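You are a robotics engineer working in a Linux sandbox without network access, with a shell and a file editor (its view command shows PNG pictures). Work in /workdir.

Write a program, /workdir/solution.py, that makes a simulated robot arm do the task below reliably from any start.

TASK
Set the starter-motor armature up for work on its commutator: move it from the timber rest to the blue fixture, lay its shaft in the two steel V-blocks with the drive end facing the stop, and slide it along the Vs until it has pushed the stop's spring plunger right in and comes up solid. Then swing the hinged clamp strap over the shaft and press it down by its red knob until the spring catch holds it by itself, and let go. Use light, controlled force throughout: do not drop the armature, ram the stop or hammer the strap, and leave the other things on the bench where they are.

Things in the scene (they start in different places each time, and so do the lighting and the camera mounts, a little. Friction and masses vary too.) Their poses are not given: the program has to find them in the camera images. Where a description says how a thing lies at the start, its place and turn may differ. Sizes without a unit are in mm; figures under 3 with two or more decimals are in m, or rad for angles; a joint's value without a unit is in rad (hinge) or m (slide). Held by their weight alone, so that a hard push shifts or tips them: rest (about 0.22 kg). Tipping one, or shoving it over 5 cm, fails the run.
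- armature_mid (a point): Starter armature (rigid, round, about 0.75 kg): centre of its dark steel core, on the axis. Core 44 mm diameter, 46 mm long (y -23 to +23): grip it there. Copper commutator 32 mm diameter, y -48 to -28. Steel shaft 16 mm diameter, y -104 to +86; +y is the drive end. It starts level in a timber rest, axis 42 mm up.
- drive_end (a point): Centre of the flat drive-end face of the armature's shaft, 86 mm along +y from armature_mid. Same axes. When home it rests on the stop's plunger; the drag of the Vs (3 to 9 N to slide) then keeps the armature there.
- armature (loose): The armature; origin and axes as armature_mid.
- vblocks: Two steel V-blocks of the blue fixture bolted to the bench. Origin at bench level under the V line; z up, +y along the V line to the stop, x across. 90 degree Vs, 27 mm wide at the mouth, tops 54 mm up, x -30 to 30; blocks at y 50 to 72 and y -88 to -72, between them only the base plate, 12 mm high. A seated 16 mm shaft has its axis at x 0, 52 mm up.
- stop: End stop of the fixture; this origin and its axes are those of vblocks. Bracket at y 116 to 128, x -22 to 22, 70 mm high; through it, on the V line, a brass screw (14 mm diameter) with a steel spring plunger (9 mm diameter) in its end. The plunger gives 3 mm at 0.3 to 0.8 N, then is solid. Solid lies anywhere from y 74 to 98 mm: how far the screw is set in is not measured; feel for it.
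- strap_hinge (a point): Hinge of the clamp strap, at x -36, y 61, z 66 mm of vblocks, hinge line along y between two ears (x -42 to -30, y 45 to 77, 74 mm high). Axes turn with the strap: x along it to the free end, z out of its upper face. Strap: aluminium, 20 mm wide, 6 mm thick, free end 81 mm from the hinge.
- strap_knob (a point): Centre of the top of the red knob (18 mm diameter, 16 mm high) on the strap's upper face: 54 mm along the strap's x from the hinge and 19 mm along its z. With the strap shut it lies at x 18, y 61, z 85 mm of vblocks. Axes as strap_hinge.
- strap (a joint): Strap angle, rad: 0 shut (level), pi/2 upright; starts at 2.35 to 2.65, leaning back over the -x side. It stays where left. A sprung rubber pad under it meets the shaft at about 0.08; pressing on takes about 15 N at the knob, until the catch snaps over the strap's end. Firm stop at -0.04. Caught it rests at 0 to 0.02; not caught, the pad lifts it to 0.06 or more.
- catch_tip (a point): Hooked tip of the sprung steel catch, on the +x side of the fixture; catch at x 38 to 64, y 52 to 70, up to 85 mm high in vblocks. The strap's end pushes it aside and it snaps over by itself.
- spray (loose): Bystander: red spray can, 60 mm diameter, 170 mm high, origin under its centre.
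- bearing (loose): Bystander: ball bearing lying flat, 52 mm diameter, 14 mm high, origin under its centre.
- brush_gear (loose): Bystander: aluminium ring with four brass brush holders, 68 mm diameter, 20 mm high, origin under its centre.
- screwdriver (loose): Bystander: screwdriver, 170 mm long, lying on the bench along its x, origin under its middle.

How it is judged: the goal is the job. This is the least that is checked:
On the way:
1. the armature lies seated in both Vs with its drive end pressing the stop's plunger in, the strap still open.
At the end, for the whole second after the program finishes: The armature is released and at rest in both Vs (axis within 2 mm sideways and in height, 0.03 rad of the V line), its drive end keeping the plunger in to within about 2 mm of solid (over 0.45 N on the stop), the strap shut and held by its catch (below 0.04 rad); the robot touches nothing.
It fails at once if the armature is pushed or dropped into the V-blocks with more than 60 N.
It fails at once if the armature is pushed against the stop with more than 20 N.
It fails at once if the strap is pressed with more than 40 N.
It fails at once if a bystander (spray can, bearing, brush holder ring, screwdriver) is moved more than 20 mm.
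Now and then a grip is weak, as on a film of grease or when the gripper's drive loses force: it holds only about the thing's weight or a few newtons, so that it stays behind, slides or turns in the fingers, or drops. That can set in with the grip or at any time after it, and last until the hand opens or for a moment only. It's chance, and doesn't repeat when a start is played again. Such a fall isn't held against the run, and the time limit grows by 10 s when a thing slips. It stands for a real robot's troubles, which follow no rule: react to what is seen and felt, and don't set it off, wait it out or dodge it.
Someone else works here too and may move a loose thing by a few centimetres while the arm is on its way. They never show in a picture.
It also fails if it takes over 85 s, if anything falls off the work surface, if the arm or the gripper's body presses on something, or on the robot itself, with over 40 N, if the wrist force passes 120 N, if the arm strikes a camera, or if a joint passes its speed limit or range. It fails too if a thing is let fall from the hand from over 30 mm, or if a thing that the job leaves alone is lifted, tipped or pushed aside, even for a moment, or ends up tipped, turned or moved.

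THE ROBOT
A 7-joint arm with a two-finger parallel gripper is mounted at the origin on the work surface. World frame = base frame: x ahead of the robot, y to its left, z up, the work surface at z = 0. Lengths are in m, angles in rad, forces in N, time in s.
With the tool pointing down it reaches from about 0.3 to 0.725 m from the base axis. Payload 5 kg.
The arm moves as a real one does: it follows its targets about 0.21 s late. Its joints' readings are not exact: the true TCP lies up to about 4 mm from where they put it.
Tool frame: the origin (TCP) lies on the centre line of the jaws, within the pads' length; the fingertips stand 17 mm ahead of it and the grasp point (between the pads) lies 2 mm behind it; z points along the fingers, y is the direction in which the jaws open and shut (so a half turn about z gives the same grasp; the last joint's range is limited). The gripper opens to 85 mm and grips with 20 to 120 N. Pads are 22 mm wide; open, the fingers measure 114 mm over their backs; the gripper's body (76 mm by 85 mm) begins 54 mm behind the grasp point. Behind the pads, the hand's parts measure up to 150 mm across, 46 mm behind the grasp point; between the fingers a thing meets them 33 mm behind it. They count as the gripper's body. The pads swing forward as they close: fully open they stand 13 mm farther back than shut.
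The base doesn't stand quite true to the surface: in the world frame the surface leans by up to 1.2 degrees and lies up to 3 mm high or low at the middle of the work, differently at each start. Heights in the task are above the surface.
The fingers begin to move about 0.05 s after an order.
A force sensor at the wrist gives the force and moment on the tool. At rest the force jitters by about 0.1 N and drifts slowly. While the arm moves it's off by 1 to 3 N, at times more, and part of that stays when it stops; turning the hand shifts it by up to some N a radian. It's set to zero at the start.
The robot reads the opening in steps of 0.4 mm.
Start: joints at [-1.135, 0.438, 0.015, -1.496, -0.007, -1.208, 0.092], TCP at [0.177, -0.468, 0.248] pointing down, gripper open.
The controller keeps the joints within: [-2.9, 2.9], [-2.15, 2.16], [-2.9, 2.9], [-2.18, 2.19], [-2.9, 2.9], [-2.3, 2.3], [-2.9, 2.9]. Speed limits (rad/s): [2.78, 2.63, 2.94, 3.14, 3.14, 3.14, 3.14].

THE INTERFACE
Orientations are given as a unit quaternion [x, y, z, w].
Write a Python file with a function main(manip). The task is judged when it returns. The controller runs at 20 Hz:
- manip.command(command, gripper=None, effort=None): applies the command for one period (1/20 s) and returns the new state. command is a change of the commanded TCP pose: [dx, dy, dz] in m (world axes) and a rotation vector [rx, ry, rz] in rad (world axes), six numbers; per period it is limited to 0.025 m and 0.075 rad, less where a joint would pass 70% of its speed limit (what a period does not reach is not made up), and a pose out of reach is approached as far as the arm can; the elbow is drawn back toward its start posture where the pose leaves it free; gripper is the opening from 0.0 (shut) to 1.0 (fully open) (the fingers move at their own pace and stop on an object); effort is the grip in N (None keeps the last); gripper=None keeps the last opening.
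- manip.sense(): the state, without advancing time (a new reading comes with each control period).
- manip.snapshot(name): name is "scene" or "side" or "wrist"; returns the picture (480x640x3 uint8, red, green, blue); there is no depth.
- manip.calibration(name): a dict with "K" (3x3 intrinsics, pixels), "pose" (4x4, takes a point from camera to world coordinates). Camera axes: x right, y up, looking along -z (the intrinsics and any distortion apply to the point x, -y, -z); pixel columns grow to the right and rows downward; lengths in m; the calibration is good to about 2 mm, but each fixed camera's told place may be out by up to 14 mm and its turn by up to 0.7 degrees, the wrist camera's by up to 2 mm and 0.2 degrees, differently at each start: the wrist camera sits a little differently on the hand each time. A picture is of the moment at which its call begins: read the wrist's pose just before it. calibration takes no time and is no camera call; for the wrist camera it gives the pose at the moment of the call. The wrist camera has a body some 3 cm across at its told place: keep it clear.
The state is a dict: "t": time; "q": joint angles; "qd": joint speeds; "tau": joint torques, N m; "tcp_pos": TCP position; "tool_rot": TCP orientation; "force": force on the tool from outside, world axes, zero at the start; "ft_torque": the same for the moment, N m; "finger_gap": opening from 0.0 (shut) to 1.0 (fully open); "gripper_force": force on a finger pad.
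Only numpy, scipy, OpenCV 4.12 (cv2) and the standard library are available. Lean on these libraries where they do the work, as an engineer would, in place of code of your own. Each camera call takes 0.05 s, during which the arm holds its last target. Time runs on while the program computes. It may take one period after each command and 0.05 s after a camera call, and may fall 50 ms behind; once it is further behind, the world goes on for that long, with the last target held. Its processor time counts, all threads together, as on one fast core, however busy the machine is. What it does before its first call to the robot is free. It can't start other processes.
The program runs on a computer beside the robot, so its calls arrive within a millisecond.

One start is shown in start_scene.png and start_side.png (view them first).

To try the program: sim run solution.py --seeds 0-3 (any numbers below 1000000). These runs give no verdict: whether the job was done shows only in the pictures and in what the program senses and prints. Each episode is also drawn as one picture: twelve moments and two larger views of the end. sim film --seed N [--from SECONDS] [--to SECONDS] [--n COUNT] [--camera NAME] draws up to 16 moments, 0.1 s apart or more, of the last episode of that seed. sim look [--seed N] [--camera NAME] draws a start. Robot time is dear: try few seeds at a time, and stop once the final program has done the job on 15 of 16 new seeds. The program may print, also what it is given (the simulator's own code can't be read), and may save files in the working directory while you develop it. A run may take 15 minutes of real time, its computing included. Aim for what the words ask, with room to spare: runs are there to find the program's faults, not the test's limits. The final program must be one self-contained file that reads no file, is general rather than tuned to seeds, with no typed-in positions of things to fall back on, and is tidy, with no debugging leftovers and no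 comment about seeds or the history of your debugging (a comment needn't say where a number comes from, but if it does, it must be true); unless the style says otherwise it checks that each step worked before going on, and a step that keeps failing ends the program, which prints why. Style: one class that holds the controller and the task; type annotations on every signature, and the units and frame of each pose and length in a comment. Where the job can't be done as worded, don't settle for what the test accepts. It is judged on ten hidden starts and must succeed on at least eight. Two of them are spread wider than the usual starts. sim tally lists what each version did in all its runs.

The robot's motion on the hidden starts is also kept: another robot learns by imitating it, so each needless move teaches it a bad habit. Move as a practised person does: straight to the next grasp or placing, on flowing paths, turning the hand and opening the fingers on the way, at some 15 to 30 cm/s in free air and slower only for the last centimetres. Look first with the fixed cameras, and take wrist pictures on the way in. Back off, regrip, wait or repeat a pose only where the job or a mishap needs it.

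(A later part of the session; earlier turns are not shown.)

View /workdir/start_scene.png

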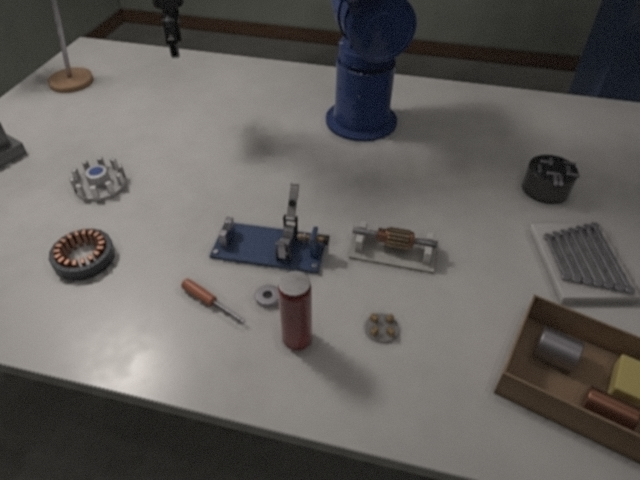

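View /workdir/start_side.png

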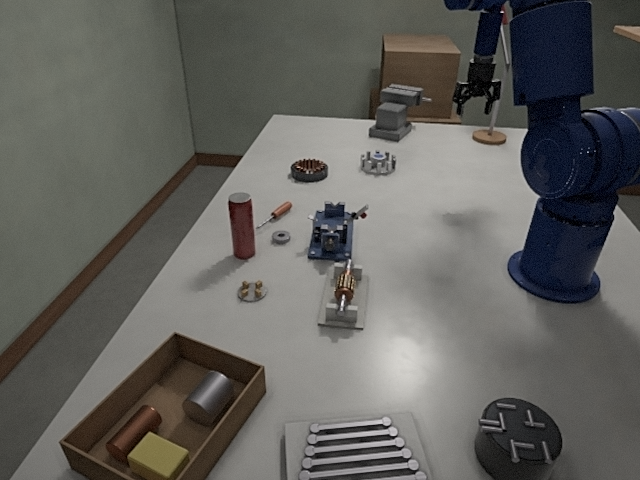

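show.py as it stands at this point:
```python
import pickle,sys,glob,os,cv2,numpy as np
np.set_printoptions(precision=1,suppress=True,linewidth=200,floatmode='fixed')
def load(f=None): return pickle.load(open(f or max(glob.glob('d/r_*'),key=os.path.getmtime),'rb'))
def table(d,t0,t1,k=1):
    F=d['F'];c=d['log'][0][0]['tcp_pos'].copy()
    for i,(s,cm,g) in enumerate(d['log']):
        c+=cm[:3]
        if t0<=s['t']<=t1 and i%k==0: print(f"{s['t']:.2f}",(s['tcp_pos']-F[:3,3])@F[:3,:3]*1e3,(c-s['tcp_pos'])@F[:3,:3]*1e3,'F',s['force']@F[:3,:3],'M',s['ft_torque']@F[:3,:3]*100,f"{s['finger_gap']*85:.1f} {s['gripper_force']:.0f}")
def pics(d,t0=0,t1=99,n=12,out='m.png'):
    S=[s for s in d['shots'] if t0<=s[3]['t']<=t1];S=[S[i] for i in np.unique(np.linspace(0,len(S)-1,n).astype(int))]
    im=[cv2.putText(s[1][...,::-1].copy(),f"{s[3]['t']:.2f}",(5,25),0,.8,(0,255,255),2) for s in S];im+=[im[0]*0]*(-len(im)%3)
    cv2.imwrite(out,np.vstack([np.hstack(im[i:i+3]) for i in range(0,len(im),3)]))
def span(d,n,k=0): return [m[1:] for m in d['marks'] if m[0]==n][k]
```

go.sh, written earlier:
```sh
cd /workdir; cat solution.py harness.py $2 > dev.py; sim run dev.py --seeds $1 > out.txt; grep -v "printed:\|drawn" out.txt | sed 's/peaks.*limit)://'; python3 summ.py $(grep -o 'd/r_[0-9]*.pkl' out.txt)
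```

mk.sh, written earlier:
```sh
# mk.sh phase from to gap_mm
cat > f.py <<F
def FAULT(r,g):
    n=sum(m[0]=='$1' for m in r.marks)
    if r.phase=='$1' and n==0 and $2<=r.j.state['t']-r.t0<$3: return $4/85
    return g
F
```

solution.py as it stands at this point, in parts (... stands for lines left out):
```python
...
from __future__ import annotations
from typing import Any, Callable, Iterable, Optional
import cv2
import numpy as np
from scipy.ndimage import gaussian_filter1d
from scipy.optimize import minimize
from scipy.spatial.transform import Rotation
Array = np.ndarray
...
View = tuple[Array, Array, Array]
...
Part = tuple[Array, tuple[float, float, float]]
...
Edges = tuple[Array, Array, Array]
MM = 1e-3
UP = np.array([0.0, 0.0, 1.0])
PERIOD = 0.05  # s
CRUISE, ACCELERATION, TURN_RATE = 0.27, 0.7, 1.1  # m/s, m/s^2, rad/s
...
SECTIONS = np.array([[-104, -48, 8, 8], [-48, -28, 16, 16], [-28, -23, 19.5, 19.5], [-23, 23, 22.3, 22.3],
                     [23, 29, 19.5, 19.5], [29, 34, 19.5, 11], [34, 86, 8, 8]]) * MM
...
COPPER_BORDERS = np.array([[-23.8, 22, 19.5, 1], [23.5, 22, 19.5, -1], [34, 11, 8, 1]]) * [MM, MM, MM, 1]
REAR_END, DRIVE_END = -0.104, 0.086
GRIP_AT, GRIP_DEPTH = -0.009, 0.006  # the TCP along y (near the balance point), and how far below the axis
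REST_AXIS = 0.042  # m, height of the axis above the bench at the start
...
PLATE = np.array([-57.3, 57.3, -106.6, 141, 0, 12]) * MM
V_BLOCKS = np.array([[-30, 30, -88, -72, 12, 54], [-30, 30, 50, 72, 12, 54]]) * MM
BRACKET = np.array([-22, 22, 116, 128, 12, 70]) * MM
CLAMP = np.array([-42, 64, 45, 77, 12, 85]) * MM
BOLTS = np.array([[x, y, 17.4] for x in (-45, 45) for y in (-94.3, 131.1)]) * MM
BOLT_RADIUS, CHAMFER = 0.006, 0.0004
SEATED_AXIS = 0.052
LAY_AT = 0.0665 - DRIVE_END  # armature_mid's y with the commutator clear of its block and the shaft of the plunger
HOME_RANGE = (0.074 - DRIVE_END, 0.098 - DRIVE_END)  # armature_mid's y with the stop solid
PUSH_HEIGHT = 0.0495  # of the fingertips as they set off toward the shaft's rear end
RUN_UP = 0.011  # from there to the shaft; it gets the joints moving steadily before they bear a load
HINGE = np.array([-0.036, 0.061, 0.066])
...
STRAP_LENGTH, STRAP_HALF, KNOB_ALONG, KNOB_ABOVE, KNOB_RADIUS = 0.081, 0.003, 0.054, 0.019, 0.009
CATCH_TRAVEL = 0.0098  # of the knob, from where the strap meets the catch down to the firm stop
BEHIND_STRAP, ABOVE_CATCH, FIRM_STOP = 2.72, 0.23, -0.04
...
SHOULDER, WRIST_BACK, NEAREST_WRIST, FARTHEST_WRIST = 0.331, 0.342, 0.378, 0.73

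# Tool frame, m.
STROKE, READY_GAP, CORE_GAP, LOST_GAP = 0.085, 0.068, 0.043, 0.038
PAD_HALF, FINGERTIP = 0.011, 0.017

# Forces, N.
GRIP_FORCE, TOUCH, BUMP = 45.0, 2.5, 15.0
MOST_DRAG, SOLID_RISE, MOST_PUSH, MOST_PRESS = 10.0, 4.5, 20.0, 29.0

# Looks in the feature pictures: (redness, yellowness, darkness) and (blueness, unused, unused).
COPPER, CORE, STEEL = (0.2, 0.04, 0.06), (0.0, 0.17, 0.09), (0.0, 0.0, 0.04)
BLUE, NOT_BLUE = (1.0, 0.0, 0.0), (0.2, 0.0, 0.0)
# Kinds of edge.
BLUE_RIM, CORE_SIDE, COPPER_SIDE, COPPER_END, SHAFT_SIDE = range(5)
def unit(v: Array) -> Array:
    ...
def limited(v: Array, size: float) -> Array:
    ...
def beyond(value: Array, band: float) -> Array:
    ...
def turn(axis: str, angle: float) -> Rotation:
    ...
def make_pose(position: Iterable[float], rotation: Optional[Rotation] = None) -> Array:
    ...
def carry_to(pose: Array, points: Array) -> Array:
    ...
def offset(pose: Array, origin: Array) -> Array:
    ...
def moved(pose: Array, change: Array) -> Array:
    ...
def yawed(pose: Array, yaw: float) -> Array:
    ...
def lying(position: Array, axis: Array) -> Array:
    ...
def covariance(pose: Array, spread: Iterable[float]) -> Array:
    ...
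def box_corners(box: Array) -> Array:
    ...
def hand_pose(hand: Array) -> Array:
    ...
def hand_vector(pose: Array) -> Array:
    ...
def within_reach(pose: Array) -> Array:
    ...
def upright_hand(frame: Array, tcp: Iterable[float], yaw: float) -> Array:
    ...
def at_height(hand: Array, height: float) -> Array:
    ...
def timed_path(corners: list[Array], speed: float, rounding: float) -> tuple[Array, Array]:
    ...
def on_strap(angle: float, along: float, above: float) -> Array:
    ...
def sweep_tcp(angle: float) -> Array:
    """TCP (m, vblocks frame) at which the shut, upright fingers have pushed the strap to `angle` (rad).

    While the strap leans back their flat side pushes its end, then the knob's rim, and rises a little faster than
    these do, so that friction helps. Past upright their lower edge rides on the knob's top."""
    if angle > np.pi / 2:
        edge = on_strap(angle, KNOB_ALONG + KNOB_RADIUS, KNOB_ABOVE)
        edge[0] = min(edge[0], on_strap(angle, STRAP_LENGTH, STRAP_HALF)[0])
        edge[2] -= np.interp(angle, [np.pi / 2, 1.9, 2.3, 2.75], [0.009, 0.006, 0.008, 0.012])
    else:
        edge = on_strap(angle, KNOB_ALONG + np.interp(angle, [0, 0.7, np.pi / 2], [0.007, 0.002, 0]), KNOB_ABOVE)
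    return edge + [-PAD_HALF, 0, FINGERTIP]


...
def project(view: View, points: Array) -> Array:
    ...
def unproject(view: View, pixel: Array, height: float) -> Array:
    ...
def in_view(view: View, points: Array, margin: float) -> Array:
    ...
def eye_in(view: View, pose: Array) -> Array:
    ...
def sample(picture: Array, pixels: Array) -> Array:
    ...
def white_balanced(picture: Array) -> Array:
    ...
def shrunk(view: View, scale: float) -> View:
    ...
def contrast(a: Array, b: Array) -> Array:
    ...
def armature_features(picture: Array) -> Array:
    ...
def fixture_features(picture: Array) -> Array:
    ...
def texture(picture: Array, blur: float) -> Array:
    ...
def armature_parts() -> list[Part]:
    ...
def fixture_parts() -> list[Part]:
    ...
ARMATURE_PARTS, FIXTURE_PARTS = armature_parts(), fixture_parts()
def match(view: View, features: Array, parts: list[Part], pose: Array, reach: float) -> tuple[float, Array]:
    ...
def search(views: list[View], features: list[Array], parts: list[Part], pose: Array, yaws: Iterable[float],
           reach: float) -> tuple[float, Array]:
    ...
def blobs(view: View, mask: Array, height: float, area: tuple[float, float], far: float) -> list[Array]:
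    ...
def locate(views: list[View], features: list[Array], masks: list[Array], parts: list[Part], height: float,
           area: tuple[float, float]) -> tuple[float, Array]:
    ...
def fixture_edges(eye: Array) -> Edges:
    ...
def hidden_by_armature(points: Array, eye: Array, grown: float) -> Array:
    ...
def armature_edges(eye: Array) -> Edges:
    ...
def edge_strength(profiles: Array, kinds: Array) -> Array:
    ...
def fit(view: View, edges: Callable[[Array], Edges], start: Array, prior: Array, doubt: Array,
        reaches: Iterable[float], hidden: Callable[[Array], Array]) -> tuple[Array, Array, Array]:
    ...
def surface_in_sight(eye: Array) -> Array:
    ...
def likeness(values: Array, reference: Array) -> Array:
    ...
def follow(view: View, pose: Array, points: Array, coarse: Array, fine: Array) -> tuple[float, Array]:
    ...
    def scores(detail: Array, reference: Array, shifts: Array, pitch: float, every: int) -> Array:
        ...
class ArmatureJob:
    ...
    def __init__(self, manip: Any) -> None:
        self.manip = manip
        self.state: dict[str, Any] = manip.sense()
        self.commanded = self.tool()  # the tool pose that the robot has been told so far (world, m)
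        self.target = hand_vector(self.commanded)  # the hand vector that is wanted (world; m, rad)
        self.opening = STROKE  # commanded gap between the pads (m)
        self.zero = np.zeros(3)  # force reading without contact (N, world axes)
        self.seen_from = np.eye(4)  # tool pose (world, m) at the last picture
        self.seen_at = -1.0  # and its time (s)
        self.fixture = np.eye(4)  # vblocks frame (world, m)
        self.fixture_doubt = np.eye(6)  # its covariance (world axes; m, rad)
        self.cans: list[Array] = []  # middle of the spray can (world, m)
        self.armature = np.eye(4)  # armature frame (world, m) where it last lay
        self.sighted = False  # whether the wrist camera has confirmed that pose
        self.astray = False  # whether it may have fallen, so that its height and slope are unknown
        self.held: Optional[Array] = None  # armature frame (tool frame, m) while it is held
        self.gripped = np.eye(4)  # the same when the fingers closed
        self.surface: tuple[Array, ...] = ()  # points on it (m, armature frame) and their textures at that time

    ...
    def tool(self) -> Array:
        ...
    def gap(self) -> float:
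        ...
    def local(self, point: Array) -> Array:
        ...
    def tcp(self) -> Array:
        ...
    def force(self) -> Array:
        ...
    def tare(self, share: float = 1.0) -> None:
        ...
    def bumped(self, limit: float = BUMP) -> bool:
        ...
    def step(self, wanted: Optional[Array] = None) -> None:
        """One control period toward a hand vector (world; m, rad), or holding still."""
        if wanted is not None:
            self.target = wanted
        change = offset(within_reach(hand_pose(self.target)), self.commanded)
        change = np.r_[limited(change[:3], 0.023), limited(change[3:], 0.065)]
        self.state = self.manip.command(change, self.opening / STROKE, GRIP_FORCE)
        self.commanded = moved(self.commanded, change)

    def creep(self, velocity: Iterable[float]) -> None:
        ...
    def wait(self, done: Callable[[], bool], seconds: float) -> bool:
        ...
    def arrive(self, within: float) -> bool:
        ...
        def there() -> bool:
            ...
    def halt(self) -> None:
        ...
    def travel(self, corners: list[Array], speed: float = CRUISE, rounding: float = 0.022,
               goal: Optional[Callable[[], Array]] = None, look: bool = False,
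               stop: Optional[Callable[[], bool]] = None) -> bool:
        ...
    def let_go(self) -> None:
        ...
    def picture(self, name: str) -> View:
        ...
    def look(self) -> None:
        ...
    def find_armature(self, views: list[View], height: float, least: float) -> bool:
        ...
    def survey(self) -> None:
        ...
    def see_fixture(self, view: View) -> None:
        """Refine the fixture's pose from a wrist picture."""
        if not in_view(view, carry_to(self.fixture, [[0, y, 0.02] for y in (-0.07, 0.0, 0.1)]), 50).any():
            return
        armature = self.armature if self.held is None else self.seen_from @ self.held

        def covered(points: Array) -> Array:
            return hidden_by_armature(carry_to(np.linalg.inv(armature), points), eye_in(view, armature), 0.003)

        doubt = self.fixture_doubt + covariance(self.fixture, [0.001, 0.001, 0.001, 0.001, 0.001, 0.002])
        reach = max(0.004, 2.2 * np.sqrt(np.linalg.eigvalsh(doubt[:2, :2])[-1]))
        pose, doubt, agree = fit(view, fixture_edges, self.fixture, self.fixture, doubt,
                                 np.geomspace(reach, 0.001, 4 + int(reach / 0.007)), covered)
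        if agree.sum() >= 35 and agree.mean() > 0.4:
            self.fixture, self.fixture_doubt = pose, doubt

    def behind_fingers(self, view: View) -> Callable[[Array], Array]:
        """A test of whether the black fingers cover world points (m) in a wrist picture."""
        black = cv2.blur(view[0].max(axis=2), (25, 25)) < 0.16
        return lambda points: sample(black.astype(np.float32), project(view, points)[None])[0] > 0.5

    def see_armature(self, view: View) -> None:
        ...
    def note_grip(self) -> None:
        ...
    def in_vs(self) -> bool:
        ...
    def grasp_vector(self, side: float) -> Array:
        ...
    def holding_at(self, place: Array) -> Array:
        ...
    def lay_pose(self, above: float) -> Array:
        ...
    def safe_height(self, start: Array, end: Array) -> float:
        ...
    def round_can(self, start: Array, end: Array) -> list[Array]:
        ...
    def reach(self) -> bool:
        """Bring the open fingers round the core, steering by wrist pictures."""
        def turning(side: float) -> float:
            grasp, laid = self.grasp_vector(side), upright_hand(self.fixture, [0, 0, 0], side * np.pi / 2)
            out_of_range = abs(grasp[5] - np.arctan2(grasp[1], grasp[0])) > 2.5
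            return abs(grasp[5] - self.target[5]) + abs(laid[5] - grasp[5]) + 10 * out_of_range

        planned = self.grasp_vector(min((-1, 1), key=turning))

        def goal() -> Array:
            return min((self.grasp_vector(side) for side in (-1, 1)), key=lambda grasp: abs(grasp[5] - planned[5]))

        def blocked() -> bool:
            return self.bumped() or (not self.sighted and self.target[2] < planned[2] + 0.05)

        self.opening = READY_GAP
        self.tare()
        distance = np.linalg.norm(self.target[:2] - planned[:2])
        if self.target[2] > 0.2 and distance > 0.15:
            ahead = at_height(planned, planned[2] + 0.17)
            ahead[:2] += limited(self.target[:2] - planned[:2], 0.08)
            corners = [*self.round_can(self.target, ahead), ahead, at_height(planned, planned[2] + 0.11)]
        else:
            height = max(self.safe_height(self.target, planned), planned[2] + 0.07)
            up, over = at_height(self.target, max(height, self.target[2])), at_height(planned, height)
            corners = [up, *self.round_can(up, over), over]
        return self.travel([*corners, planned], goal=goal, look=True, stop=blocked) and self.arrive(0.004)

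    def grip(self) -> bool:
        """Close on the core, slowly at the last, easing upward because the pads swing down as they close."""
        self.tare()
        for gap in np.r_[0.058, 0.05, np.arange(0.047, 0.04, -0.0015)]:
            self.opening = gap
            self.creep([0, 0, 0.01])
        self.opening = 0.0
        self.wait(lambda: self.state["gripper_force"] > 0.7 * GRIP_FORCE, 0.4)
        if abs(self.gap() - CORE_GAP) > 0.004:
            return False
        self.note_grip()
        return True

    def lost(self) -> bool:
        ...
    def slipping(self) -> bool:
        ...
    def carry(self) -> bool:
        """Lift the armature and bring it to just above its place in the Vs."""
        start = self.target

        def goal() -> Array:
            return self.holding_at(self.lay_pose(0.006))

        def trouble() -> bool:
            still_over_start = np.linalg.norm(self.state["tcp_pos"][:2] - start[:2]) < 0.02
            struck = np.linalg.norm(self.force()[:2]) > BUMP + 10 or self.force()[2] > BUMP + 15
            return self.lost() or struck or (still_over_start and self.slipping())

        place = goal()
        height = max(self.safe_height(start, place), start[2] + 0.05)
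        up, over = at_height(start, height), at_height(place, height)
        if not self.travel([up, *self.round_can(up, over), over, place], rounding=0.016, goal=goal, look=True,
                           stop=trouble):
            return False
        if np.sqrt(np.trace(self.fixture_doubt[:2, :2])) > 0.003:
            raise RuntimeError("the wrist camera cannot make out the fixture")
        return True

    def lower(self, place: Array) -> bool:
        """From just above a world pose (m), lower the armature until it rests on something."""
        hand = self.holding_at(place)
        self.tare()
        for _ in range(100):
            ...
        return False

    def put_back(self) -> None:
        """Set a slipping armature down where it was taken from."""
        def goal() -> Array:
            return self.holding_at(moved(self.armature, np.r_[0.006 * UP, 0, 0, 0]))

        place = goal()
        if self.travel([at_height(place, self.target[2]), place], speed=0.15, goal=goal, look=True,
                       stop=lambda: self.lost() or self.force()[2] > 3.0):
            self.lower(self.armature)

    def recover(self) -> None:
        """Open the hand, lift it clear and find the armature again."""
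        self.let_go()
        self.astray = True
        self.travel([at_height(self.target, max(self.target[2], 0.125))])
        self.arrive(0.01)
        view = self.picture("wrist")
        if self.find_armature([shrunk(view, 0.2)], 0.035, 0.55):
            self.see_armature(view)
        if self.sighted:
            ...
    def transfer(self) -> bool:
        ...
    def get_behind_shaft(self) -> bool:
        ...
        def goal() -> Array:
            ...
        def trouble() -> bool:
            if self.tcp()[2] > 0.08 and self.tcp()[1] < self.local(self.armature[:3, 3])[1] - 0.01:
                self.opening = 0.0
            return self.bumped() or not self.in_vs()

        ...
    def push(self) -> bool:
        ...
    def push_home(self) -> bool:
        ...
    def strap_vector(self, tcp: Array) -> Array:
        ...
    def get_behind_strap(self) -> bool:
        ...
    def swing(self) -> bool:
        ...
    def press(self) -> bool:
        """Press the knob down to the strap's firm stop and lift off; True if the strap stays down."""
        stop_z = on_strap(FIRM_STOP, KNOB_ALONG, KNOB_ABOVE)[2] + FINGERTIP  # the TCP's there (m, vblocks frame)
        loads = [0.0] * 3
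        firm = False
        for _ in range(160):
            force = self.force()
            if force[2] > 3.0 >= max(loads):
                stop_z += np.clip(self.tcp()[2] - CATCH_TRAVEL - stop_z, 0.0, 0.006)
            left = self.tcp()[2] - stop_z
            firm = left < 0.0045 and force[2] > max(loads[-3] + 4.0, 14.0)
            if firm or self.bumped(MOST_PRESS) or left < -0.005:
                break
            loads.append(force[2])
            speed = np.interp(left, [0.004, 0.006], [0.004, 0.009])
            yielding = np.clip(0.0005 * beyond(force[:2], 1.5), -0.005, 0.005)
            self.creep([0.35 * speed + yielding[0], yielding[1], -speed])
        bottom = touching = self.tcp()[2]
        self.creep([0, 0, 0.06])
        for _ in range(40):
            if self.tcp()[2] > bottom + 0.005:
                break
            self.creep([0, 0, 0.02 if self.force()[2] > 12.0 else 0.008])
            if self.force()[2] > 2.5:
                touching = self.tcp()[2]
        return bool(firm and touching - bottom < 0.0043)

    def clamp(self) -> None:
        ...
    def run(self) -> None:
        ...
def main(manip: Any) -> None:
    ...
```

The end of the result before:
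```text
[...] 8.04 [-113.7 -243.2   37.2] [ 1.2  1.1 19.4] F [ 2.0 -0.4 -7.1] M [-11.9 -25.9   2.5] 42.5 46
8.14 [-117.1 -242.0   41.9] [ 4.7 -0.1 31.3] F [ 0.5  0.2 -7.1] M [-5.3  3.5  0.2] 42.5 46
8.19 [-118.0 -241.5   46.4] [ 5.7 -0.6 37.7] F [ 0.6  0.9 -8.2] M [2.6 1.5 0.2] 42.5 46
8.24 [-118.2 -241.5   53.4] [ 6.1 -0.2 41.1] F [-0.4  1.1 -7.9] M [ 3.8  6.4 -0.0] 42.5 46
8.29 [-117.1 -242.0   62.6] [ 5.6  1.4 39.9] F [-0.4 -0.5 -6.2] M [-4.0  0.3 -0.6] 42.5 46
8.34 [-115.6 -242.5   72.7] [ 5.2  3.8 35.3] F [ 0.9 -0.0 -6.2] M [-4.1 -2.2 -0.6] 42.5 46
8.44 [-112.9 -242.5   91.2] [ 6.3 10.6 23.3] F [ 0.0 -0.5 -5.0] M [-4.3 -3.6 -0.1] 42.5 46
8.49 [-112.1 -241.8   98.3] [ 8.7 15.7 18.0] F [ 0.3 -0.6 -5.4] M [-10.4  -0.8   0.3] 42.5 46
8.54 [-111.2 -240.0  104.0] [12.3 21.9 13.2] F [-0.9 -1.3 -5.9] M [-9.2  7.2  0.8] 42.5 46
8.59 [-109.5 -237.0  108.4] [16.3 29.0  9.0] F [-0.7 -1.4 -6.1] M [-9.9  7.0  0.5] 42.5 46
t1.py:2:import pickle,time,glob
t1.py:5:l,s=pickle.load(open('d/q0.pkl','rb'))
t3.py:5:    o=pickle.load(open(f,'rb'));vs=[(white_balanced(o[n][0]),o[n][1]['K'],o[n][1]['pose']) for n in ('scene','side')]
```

```bash
cd /workdir && python3 -c "
from show import *
d=load('d/r_3855878601955.pkl');print(type(d),d.keys() if isinstance(d,dict) else [type(x) for x in d])
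L=d['log'] if isinstance(d,dict) else d[0]
last=None
for e in L:
    s=e[0] if isinstance(e,tuple) else e
    if 3<s['t']<9 and s['finger_gap']<.6: print(f\"{s['t']:.2f}\",s['tcp_pos']*1e3,s['force'],f\"{s['finger_gap']*85:.1f} {s['gripper_force']:.0f}\")
" | head -70
```

```text
<class 'dict'> dict_keys(['log', 'shots', 'marks', 'F'])
4.19 [ 601.3 -126.6   34.0] [-0.1  0.0  0.0] 49.6 0
4.24 [ 601.1 -127.1   33.9] [-6.1  4.7 23.3] 42.5 58
4.34 [ 601.1 -127.0   33.9] [ 0.3  1.2 16.7] 42.5 58
4.44 [ 601.0 -126.9   33.9] [5.7 0.2 5.3] 42.5 62
4.49 [ 600.9 -126.8   33.9] [ 6.4 -3.2  0.7] 42.5 62
4.54 [ 600.9 -126.8   33.9] [ 6.1 -3.9  0.7] 42.5 61
4.59 [ 599.9 -126.3   34.5] [ 4.3 -0.5 -6.2] 42.1 61
4.64 [ 597.2 -125.6   36.8] [ 2.6  0.0 -8.1] 42.1 62
4.74 [ 595.6 -125.5   50.4] [-0.7  0.1 -8.9] 41.7 62
4.79 [ 596.6 -126.4   60.8] [-13.0  -2.1  28.2] 37.8 58
4.84 [ 597.8 -127.2   72.9] [-0.5  0.8 -2.1] 30.4 0
4.89 [ 599.9 -127.3   85.6] [ 0.7 -0.0 -1.2] 22.2 0
4.94 [ 600.4 -127.0   97.9] [-0.2 -0.3  0.4] 14.4 0
5.04 [ 601.0 -124.6  118.5] [-0.4 -0.1  0.9] 0.4 0
5.09 [ 600.6 -122.3  125.9] [-0.2 -0.3  0.8] 0.0 0
5.14 [ 599.7 -118.6  131.7] [ 0.1 -1.0  0.6] 0.0 0
5.19 [ 599.6 -113.4  136.8] [-0.1 -0.7  0.9] 0.0 0
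5.24 [ 600.4 -107.0  141.7] [ 0.8  0.4 -0.3] 0.0 0
5.34 [597.9 -91.2 147.7] [-0.2 -0.7  0.3] 0.0 0
5.39 [594.7 -82.8 148.9] [-0.7 -0.9 -0.8] 0.0 0
5.44 [590.9 -73.0 149.7] [ 0.5 -0.6 -0.5] 0.0 0
5.49 [587.0 -61.7 150.3] [-0.1 -0.4  0.2] 0.0 0
5.54 [584.4 -49.2 150.8] [ 0.8 -0.4  0.8] 0.0 0
5.64 [580.3 -23.9 151.6] [ 0.9  0.8 -0.3] 0.0 0
5.69 [578.4 -12.6 152.0] [-0.3 -0.4 -0.6] 0.0 0
5.74 [576.4  -1.1 152.1] [-0.2  0.4 -0.2] 0.0 0
5.79 [574.0  11.1 152.1] [ 0.1  0.2 -0.6] 0.0 0
5.84 [571.5  23.7 152.1] [0.3 0.1 0.1] 0.0 0
5.94 [566.8  48.1 151.8] [-0.5  0.6 -0.4] 0.0 0
5.99 [565.1  58.3 151.3] [-1.1 -0.6  0.3] 0.0 0
6.04 [563.7  67.4 150.3] [-0.1 -0.3  0.6] 0.0 0
6.09 [562.5  75.5 149.3] [-0.0  0.8  0.3] 0.0 0
6.14 [561.9  82.6 148.1] [0.1 1.0 0.9] 0.0 0
6.24 [561.6  92.8 141.5] [-0.3  1.2  1.4] 0.0 0
6.29 [561.4  95.6 135.1] [0.6 0.0 1.1] 0.0 0
6.34 [560.8  97.6 126.4] [-0.5  0.3  0.0] 0.0 0
6.39 [559.3  98.9 116.2] [-0.1  0.8 -0.0] 0.0 0
6.44 [557.4  99.8 105.9] [ 0.5  0.4 -0.2] 0.0 0
6.54 [554.2 101.0  88.5] [-0.5  0.5 -0.6] 0.0 0
6.59 [553.6 101.6  82.2] [-0.6  0.0 -0.4] 0.0 0
6.64 [553.7 102.1  76.8] [-0.2 -0.2 -0.1] 0.0 0
6.69 [553.7 102.4  72.0] [-0.6 -0.6  0.6] 0.0 0
6.74 [553.5 102.4  67.7] [-0.0 -0.6  0.3] 0.0 0
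6.84 [552.9 102.3  61.0] [-0.1  0.4 -1.0] 0.0 0
6.89 [552.6 102.2  58.9] [ 0.0 -0.3 -0.3] 0.0 0
6.94 [552.5 102.1  57.5] [-0.2  0.2 -0.1] 0.0 0
6.99 [552.5 102.1  56.7] [ 0.1  0.0 -0.0] 0.0 0
7.04 [552.5 102.1  56.2] [0.2 0.1 0.1] 0.0 0
7.09 [552.6 102.0  55.8] [0.1 0.0 0.1] 0.0 0
7.14 [552.6 101.8  55.6] [0.0 0.1 0.2] 0.0 0
7.19 [552.6 101.6  55.4] [-0.2  0.1  0.1] 0.0 0
7.24 [552.6 101.4  55.1] [-0.0 -0.1 -0.0] 0.0 0
7.29 [552.6 101.2  54.8] [-0.0 -0.3  0.1] 0.0 0
7.34 [552.5 101.3  54.4] [-0.3 -0.0  0.2] 0.0 0
7.39 [552.5 101.3  54.0] [-0.2 -0.2  0.2] 0.0 0
7.44 [552.4 101.4  53.6] [-0.1  0.1  0.3] 0.0 0
7.49 [552.4 101.4  53.2] [-0.1 -0.1  0.2] 0.0 0
7.54 [552.4 101.3  52.9] [-0.3 -0.0  0.2] 0.0 0
7.59 [552.4 101.2  52.5] [-0.2 -0.0  0.1] 0.0 0
7.64 [552.4 101.2  52.2] [-0.1 -0.2  0.2] 0.0 0
7.69 [552.3 101.4  51.9] [-0.1 -0.2  0.1] 0.0 0
7.74 [552.2 101.5  51.6] [-0.1 -0.1  0.4] 0.0 0
7.79 [552.2 101.5  51.3] [-0.2 -0.2  0.4] 0.0 0
7.84 [552.2 101.5  51.0] [-0.2  0.2  0.3] 0.0 0
7.89 [552.2 101.6  50.6] [0.0 0.0 0.1] 0.0 0
7.94 [552.2 101.6  50.3] [ 0.1 -0.1  0.4] 0.0 0
7.99 [552.1 101.6  50.0] [0.0 0.0 0.4] 0.0 0
8.04 [552.1 101.7  49.7] [-0.1 -0.0  0.1] 0.0 0
8.09 [552.1 101.7  49.4] [-0.0  0.0  0.2] 0.0 0
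```

```bash
cd /workdir && cp solution.py s_v8.py && python3 - <<'E'
s=open('solution.py').read()
def rep(a,b):
    global s
    assert s.count(a)==1,a
    s=s.replace(a,b)
rep("GRIP_FORCE, TOUCH, BUMP = 45.0, 2.5, 15.0","CORE_GRIP, SHUT_GRIP, TOUCH, BUMP = 25.0, 45.0, 2.5, 15.0")
rep("        self.zero = np.zeros(3) ","        self.effort = CORE_GRIP  # commanded grip (N)\n        self.zero = np.zeros(3) ")
rep("self.opening / STROKE, GRIP_FORCE)","self.opening / STROKE, self.effort)")
rep("0.7 * GRIP_FORCE","0.7 * CORE_GRIP")
rep("        self.opening = READY_GAP\n        self.tare()","        self.opening, self.effort = READY_GAP, CORE_GRIP\n        self.tare()")
rep("                self.opening = 0.0\n            return self.bumped() or not","                self.opening, self.effort = 0.0, SHUT_GRIP\n            return self.bumped() or not")
rep("""            struck = np.linalg.norm(self.force()[:2]) > BUMP + 10 or self.force()[2] > BUMP + 15
            return self.lost() or struck or (still_over_start and self.slipping())""",
"""            lifted = self.state["tcp_pos"][2] > start[2] + 0.003 or not still_over_start
            struck = np.linalg.norm(self.force()[:2]) > BUMP + 5 or self.force()[2] > BUMP
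            return self.lost() or (lifted and struck) or (still_over_start and self.slipping())""")
rep("""        if np.sqrt(np.trace(self.fixture_doubt[:2, :2])) > 0.003:
            raise RuntimeError("the wrist camera cannot make out the fixture")
        return True
""","""        for _ in range(4):
            if np.sqrt(np.trace(self.fixture_doubt[:2, :2])) < 0.003:
                return self.travel([goal()]) if np.linalg.norm(goal()[:3] - self.target[:3]) > 0.003 else True
            self.look()
        raise RuntimeError("the wrist camera cannot make out the fixture")
""")
rep("""        doubt = self.fixture_doubt + covariance(self.fixture, [0.001, 0.001, 0.001, 0.001, 0.001, 0.002])
        reach = max(0.004, 2.2 * np.sqrt(np.linalg.eigvalsh(doubt[:2, :2])[-1]))
        pose, doubt, agree = fit(view, fixture_edges, self.fixture, self.fixture, doubt,
                                 np.geomspace(reach, 0.001, 4 + int(reach / 0.007)), covered)
        if agree.sum() >= 35 and agree.mean() > 0.4:
            self.fixture, self.fixture_doubt = pose, doubt
""","""        reach = max(0.004, 2.2 * np.sqrt(np.linalg.eigvalsh(self.fixture_doubt[:2, :2])[-1]))
        pose, doubt, agree = fit(view, fixture_edges, self.fixture, self.fixture, self.fixture_doubt,
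                                 np.geomspace(reach, 0.001, 4 + int(reach / 0.007)), covered)
        if agree.sum() >= 35 and agree.mean() > 0.4:
            # The errors of the arm and the camera, which the fit does not see, grow with the camera's height.
            error = np.interp(eye_in(view, pose)[2], [0.24, 0.38], [0.001, 0.003])
            self.fixture = pose
            self.fixture_doubt = doubt + covariance(pose, [error, error, 3 * error - 0.002, 0.001, 0.001, 2 * error])
""")
rep("""        place = goal()
        if self.travel([at_height(place, self.target[2]), place], speed=0.15, goal=goal, look=True,
                       stop=lambda: self.lost() or self.force()[2] > 3.0):
            self.lower(self.armature)
""","""        place = goal()
        height = self.target[2]
        if np.linalg.norm(place[:2] - self.target[:2]) > 0.05:
            height = max(height, self.safe_height(self.target, place), place[2] + 0.05)
        up, over = at_height(self.target, height), at_height(place, height)
        if self.travel([up, *self.round_can(up, over), over, place], speed=0.15, rounding=0.012, goal=goal, look=True,
                       stop=lambda: self.lost() or (self.target[2] < place[2] + 0.03 and self.force()[2] > 3.0
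                                                    and np.linalg.norm(place[:2] - self.target[:2]) < 0.05)):
            self.lower(self.armature)
""")
rep("np.interp(angle, [0, 0.7, np.pi / 2], [0.007, 0.002, 0])","np.interp(angle, [0.23, 0.7, np.pi / 2], [0.012, 0.002, 0])")
rep("            speed = np.interp(left, [0.004, 0.006], [0.004, 0.009])\n",
"""            speed = min(np.interp(left, [0.004, 0.006], [0.004, 0.007]), np.interp(force[2], [9, 22], [0.007, 0.0015]))
""")
open('solution.py','w').write(s)
E
bash mk.sh carry 1.85 2.1 47; bash go.sh 14 f.py; python3 -c "
from show import *
d=load();a,b=span(d,'press');table(d,a-.3,b-1)"
```

```text
seed 14: ran (32.17 s, 0.28 s of it while the program computed)
   {'wrist_N': 52.76, 'joint_speed': 0.29}
    The armature did not reach the Vs.
    The armature is home and clamped.
    survey@0.0(0N) reach@0.3(2N) grip@3.4(12N) carry@3.8=FAIL(57N) put_back@6.1(57N) recover@8.9(46N) reach@9.9(1N) grip@11.1(18N) carry@11.5(17N) lower@13.7(7N) get_behind_shaft@14.8(2N) push_home@16.4(13N) get_behind_strap@21.3(2N) swing@23.8(8N) press@25.7(29N)
    d/r_5348932628.pkl
1 run
d/r_5348932628.pkl fix [581.7 135.2] cans [array([795.5,  57.9,  85.0])]
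  lay [  0.6 -28.7  49.3] W [-0.3 -0.3 -6.5] COM -1.0208878810677529
   [' [ -0.6 -20.2  53.8   7.2   1.2   3.7]', ' [ -0.3 -20.3  55.8   7.4   0.9   0.4]']
  push y [ 0.0 -0.1  0.3  0.0 -0.3 -0.1  6.1  4.2  3.8  4.5  4.0  3.6  3.4  4.3  3.8  3.8  3.6  3.6  3.6  3.9  3.8  4.2  4.0 12.5  0.6]
  push z [-0.4  0.0  0.3  0.2  0.1 -0.0 -0.0 -2.5 -2.8 -2.2 -2.4 -2.6 -2.2 -2.9 -2.8 -2.5 -2.8 -2.6 -2.7 -2.7 -2.7 -2.6 -2.6 -2.5 -0.7]
  tcp z [72.0 68.1 67.8 67.3 69.4 69.6 69.7 69.9 70.1 70.3 70.4 70.6 70.8] end [   0.7 -109.3   70.8] tail [ 4.0  4.0  7.3 11.4 12.5  6.2  6.0  5.8  0.6]
  press bottom [ 17.8  60.2 101.7] Fz [ 0  0  0  0  0  0  0  0  4  7 10 12 16 20 24 26 22  8  9  9 10 10 10  9  8  8  6  9 10 11 11 12 12 13 20 15  8  7  6  6  5  5  0 -1] lift 2.7022912941750974
25.43 [-12.6  61.2 137.5] [ 16.9  -0.2 -13.8] F [-0.7 -0.3 -0.6] M [-2.2 16.6 -0.2] 0.0 0
25.48 [ -7.7  61.3 135.4] [ 14.7  -0.3 -13.7] F [-0.2 -0.9 -0.2] M [-1.2 14.3  0.1] 0.0 0
25.52 [ -3.2  61.4 133.1] [ 12.4  -0.4 -13.2] F [-0.4  0.3 -0.6] M [-0.8 11.3 -1.1] 0.0 0
25.57 [  0.6  61.3 130.7] [ 10.2  -0.3 -12.2] F [-0.7 -0.3 -0.3] M [ 1.0  8.5 -0.1] 0.0 0
25.62 [  3.7  61.1 128.0] [  8.3  -0.1 -10.7] F [-0.3  0.1 -0.3] M [ 1.3  6.9 -2.2] 0.0 0
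25.68 [  6.2  61.2 125.3] [ 6.7 -0.2 -8.7] F [-0.2  0.1  0.2] M [-1.9  6.2 -0.4] 0.0 0
25.73 [  8.1  61.3 122.7] [ 4.9 -0.3 -6.2] F [0.1 0.1 0.7] M [-5.5 -1.3  0.6] 0.0 0
25.77 [  9.5  61.3 120.6] [ 3.5 -0.3 -4.4] F [ 0.3  0.2 -0.1] M [-3.7 -2.8 -0.8] 0.0 0
25.82 [ 10.6  61.3 119.1] [ 2.6 -0.3 -3.3] F [-0.6  0.0  0.1] M [-2.1  1.7 -0.9] 0.0 0
25.88 [ 11.3  61.4 118.1] [ 2.0 -0.4 -2.6] F [ 0.0 -0.1  0.1] M [0.7 1.5 0.2] 0.0 0
25.93 [ 12.0  61.6 117.5] [ 1.4 -0.6 -2.4] F [ 0.1  0.2 -0.2] M [-1.8  3.1  0.4] 0.0 0
25.98 [ 12.7  61.7 117.2] [ 0.8 -0.7 -2.4] F [ 0.0  0.1 -0.3] M [0.6 1.3 1.6] 0.0 0
26.02 [ 13.3  61.8 117.0] [ 0.4 -0.8 -2.6] F [-0.1 -0.2  0.1] M [ 0.4  2.2 -1.3] 0.0 0
26.07 [ 13.8  61.8 116.8] [ 0.0 -0.8 -2.7] F [-0.1  0.3  0.1] M [0.7 0.8 0.0] 0.0 0
26.12 [ 14.1  61.0 116.4] [-0.2 -0.0 -2.7] F [0.2 0.5 0.3] M [ 3.4 -0.2  0.5] 0.0 0
26.18 [ 14.3  59.8 116.1] [-0.3  1.2 -2.7] F [0.1 0.2 0.2] M [ 0.9 -0.6 -0.0] 0.0 0
26.23 [ 14.1  59.0 115.6] [ 0.0  2.0 -2.5] F [0.5 0.2 0.2] M [ 1.8 -2.2  0.5] 0.0 0
26.27 [ 13.9  58.5 115.1] [ 0.3  2.5 -2.4] F [ 0.6 -0.1  0.3] M [ 0.3 -0.9 -1.5] 0.0 0
26.32 [ 13.8  58.5 114.6] [ 0.6  2.5 -2.2] F [ 0.5 -0.1  0.1] M [-0.6 -2.0  0.1] 0.0 0
26.38 [ 13.6  58.9 114.1] [ 0.9  2.1 -2.1] F [ 0.3 -0.2  0.1] M [-2.2  0.4  0.2] 0.0 0
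26.43 [ 13.5  59.4 113.7] [ 1.2  1.6 -2.0] F [ 0.3  0.1 -0.1] M [-1.8 -0.1 -1.0] 0.0 0
26.48 [ 13.4  60.0 113.2] [ 1.4  1.0 -2.0] F [-0.0 -0.0 -0.1] M [-1.4  0.1 -1.8] 0.0 0
26.52 [ 13.3  60.3 112.9] [ 1.6  0.7 -1.9] F [ 0.1 -0.1  0.6] M [-7.8 -4.0 -1.0] 0.0 0
26.57 [ 13.4  60.3 112.6] [ 1.6  0.7 -2.0] F [ 0.2 -0.7  4.3] M [-13.8  -2.5  -2.6] 0.0 2
26.62 [ 13.5  60.3 112.4] [ 1.6  0.7 -2.2] F [-0.7  0.4  6.7] M [ 5.2 18.2 -0.6] -0.0 3
26.68 [ 13.6  60.2 112.2] [ 1.7  0.8 -2.3] F [-0.9  0.8  7.3] M [17.0 16.6 -0.4] -0.0 4
26.73 [ 13.7  60.2 112.0] [ 1.7  0.8 -2.5] F [-0.9  0.9  8.4] M [21.7 10.5  1.1] -0.0 4
26.77 [ 13.8  60.2 111.8] [ 1.7  0.8 -2.6] F [-0.6  0.9  9.8] M [17.8  6.2  1.6] -0.0 5
26.82 [ 13.9  60.2 111.5] [ 1.8  0.8 -2.7] F [-0.7  1.0 10.7] M [19.2  5.2 -0.0] -0.0 5
26.88 [ 14.0  60.2 111.3] [ 1.8  0.8 -2.8] F [-0.7  1.0 12.1] M [23.8  3.5  0.2] -0.0 6
26.93 [ 14.2  60.2 111.0] [ 1.7  0.8 -2.8] F [-3.4  0.5 13.2] M [13.6 58.7  1.6] -0.0 7
26.98 [ 14.3  60.2 110.7] [ 1.6  0.8 -2.7] F [-3.2  1.1 15.5] M [23.4 46.2  0.1] -0.0 8
27.02 [ 14.4  60.2 110.5] [ 1.5  0.8 -2.7] F [-3.5  1.3 17.0] M [26.3 58.5 -0.1] -0.0 9
27.07 [ 14.5  60.2 110.3] [ 1.4  0.8 -2.7] F [-4.6  1.6 20.4] M [28.8 76.4  2.6] -0.0 10
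27.12 [ 14.5  60.2 110.2] [ 1.3  0.8 -2.7] F [-6.0  1.5 23.9] M [ 32.6 105.2   1.6] -0.0 12
27.18 [ 14.6  60.2 110.1] [ 1.2  0.8 -2.7] F [-6.0  1.6 23.7] M [ 31.2 101.2   2.0] -0.0 12
27.23 [ 14.6  60.2 110.0] [ 1.1  0.8 -2.7] F [-4.9  1.9 24.5] M [39.4 80.8  1.5] -0.0 12
27.27 [ 14.6  60.2 110.0] [ 1.0  0.8 -2.7] F [-4.9  1.9 25.6] M [40.6 76.9 -0.8] -0.0 13
27.32 [ 14.6  60.2 109.9] [ 0.9  0.8 -2.7] F [-6.8  1.5 27.9] M [ 29.1 117.7  -0.7] -0.0 14
27.38 [ 14.7  60.2 109.8] [ 0.7  0.8 -2.7] F [-5.1  1.2 22.1] M [24.6 91.6  0.6] -0.0 11
27.43 [ 14.8  60.2 109.5] [ 0.5  0.8 -2.5] F [-1.8  0.4  9.7] M [ 5.7 31.7 -2.4] -0.0 5
27.48 [ 14.9  60.3 109.2] [ 0.5  0.8 -2.4] F [0.5 0.1 7.6] M [ 1.9 -9.7  0.4] -0.0 4
27.52 [ 15.0  60.2 108.8] [ 0.6  0.8 -2.4] F [2.3 0.2 5.9] M [  4.8 -45.1  -1.9] -0.0 3
27.57 [ 15.1  60.2 108.4] [ 0.6  0.8 -2.4] F [3.6 0.7 9.1] M [ 11.8 -71.6   0.2] -0.0 4
27.62 [ 15.2  60.2 108.2] [ 0.7  0.8 -2.5] F [4.0 0.9 9.5] M [ 12.5 -79.5   1.0] -0.0 5
27.68 [ 15.3  60.2 108.1] [ 0.7  0.8 -2.7] F [2.9 0.5 9.5] M [  9.7 -57.8   3.0] -0.0 5
27.73 [ 15.4  60.2 107.9] [ 0.8  0.8 -2.8] F [2.6 0.6 9.4] M [ 10.9 -55.7   0.7] -0.0 5
27.77 [ 15.4  60.2 107.7] [ 0.8  0.8 -2.8] F [ 3.1  0.9 10.0] M [ 18.5 -71.8   0.2] -0.0 5
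27.82 [ 15.5  60.2 107.4] [ 0.9  0.8 -2.8] F [ 3.3  1.0 10.5] M [ 19.3 -77.3   1.8] -0.0 5
27.88 [ 15.7  60.2 107.2] [ 0.9  0.8 -2.8] F [ 2.7  0.9 10.3] M [ 14.5 -60.1   1.4] -0.0 5
27.93 [ 15.8  60.3 106.8] [ 0.8  0.8 -2.7] F [1.7 0.3 9.9] M [  4.8 -42.7   1.2] -0.0 5
27.98 [ 15.9  60.2 106.5] [ 0.8  0.8 -2.6] F [2.3 0.6 9.6] M [ 12.2 -52.0   0.6] -0.0 5
28.02 [ 16.1  60.2 106.2] [ 0.7  0.8 -2.5] F [2.7 0.4 9.3] M [ 11.5 -57.2   0.9] -0.0 5
28.07 [ 16.2  60.2 105.9] [ 0.7  0.8 -2.4] F [2.7 0.4 8.9] M [ 10.1 -56.2   0.7] -0.0 4
28.12 [ 16.3  60.2 105.6] [ 0.7  0.8 -2.3] F [2.8 0.4 8.4] M [  8.7 -59.9  -1.0] -0.0 4
28.18 [ 16.3  60.2 105.4] [ 0.7  0.8 -2.3] F [2.9 0.6 7.9] M [  9.0 -62.4   0.8] -0.0 4
28.23 [ 16.4  60.2 105.2] [ 0.7  0.8 -2.3] F [3.0 0.6 7.7] M [  8.0 -61.0  -0.9] 0.0 4
28.27 [ 16.5  60.2 104.9] [ 0.7  0.8 -2.2] F [3.1 0.5 7.7] M [  9.4 -62.8   0.1] 0.0 4
28.32 [ 16.6  60.2 104.7] [ 0.8  0.8 -2.2] F [3.1 0.5 7.2] M [  7.5 -64.3  -1.0] 0.0 3
28.38 [ 16.7  60.2 104.5] [ 0.8  0.8 -2.2] F [3.3 0.5 6.2] M [  5.6 -66.4  -1.3] 0.0 3
28.43 [ 16.8  60.2 104.3] [ 0.8  0.8 -2.2] F [2.7 0.5 8.8] M [  9.7 -57.8  -0.8] 0.0 4
28.48 [ 16.9  60.2 104.1] [ 0.8  0.8 -2.2] F [2.1 0.4 9.0] M [  8.8 -41.7   0.6] 0.0 4
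28.52 [ 16.9  60.2 104.0] [ 0.8  0.8 -2.3] F [2.1 0.6 9.3] M [  9.5 -39.7   0.5] 0.0 5
28.57 [ 17.0  60.2 103.8] [ 0.9  0.8 -2.3] F [2.2 0.5 9.7] M [ 14.1 -37.9  -0.2] 0.0 5
28.62 [ 17.0  60.2 103.6] [ 0.9  0.8 -2.3] F [ 2.0  0.7 10.2] M [ 15.3 -37.4  -0.8] 0.0 5
28.68 [ 17.1  60.2 103.4] [ 0.9  0.8 -2.4] F [ 1.9  0.9 10.7] M [ 15.2 -36.7  -1.3] 0.0 5
28.73 [ 17.2  60.2 103.3] [ 0.9  0.8 -2.4] F [ 2.3  1.0 10.8] M [ 16.6 -38.6  -0.4] 0.0 5
28.77 [ 17.2  60.2 103.1] [ 0.9  0.8 -2.4] F [ 2.4  1.1 11.3] M [ 18.2 -39.2   0.9] 0.0 6
28.82 [ 17.3  60.2 103.0] [ 1.0  0.8 -2.5] F [ 2.4  1.0 11.3] M [ 20.8 -43.3  -0.9] 0.0 6
28.88 [ 17.3  60.2 102.8] [ 1.0  0.8 -2.5] F [ 1.7  0.7 11.9] M [ 18.6 -31.8  -0.3] 0.0 6
28.93 [ 17.5  60.2 102.5] [ 0.9  0.8 -2.4] F [ 0.7  0.4 11.3] M [ 6.6 -6.6 -1.6] 0.0 6
28.98 [ 17.5  60.2 102.3] [ 0.9  0.8 -2.4] F [ 0.8  0.8 11.7] M [14.2 -9.5 -1.2] 0.0 6
29.02 [ 17.6  60.2 102.1] [ 0.9  0.8 -2.4] F [ 0.9  0.8 12.0] M [16.5 -9.8 -0.4] 0.0 6
29.07 [ 17.7  60.2 101.9] [ 0.9  0.8 -2.4] F [ 0.5  0.8 12.8] M [14.6 -3.8 -1.4] 0.0 6
29.12 [ 17.7  60.2 101.8] [ 0.9  0.8 -2.5] F [-1.2  1.0 17.4] M [18.9 33.4  1.1] 0.0 9
```

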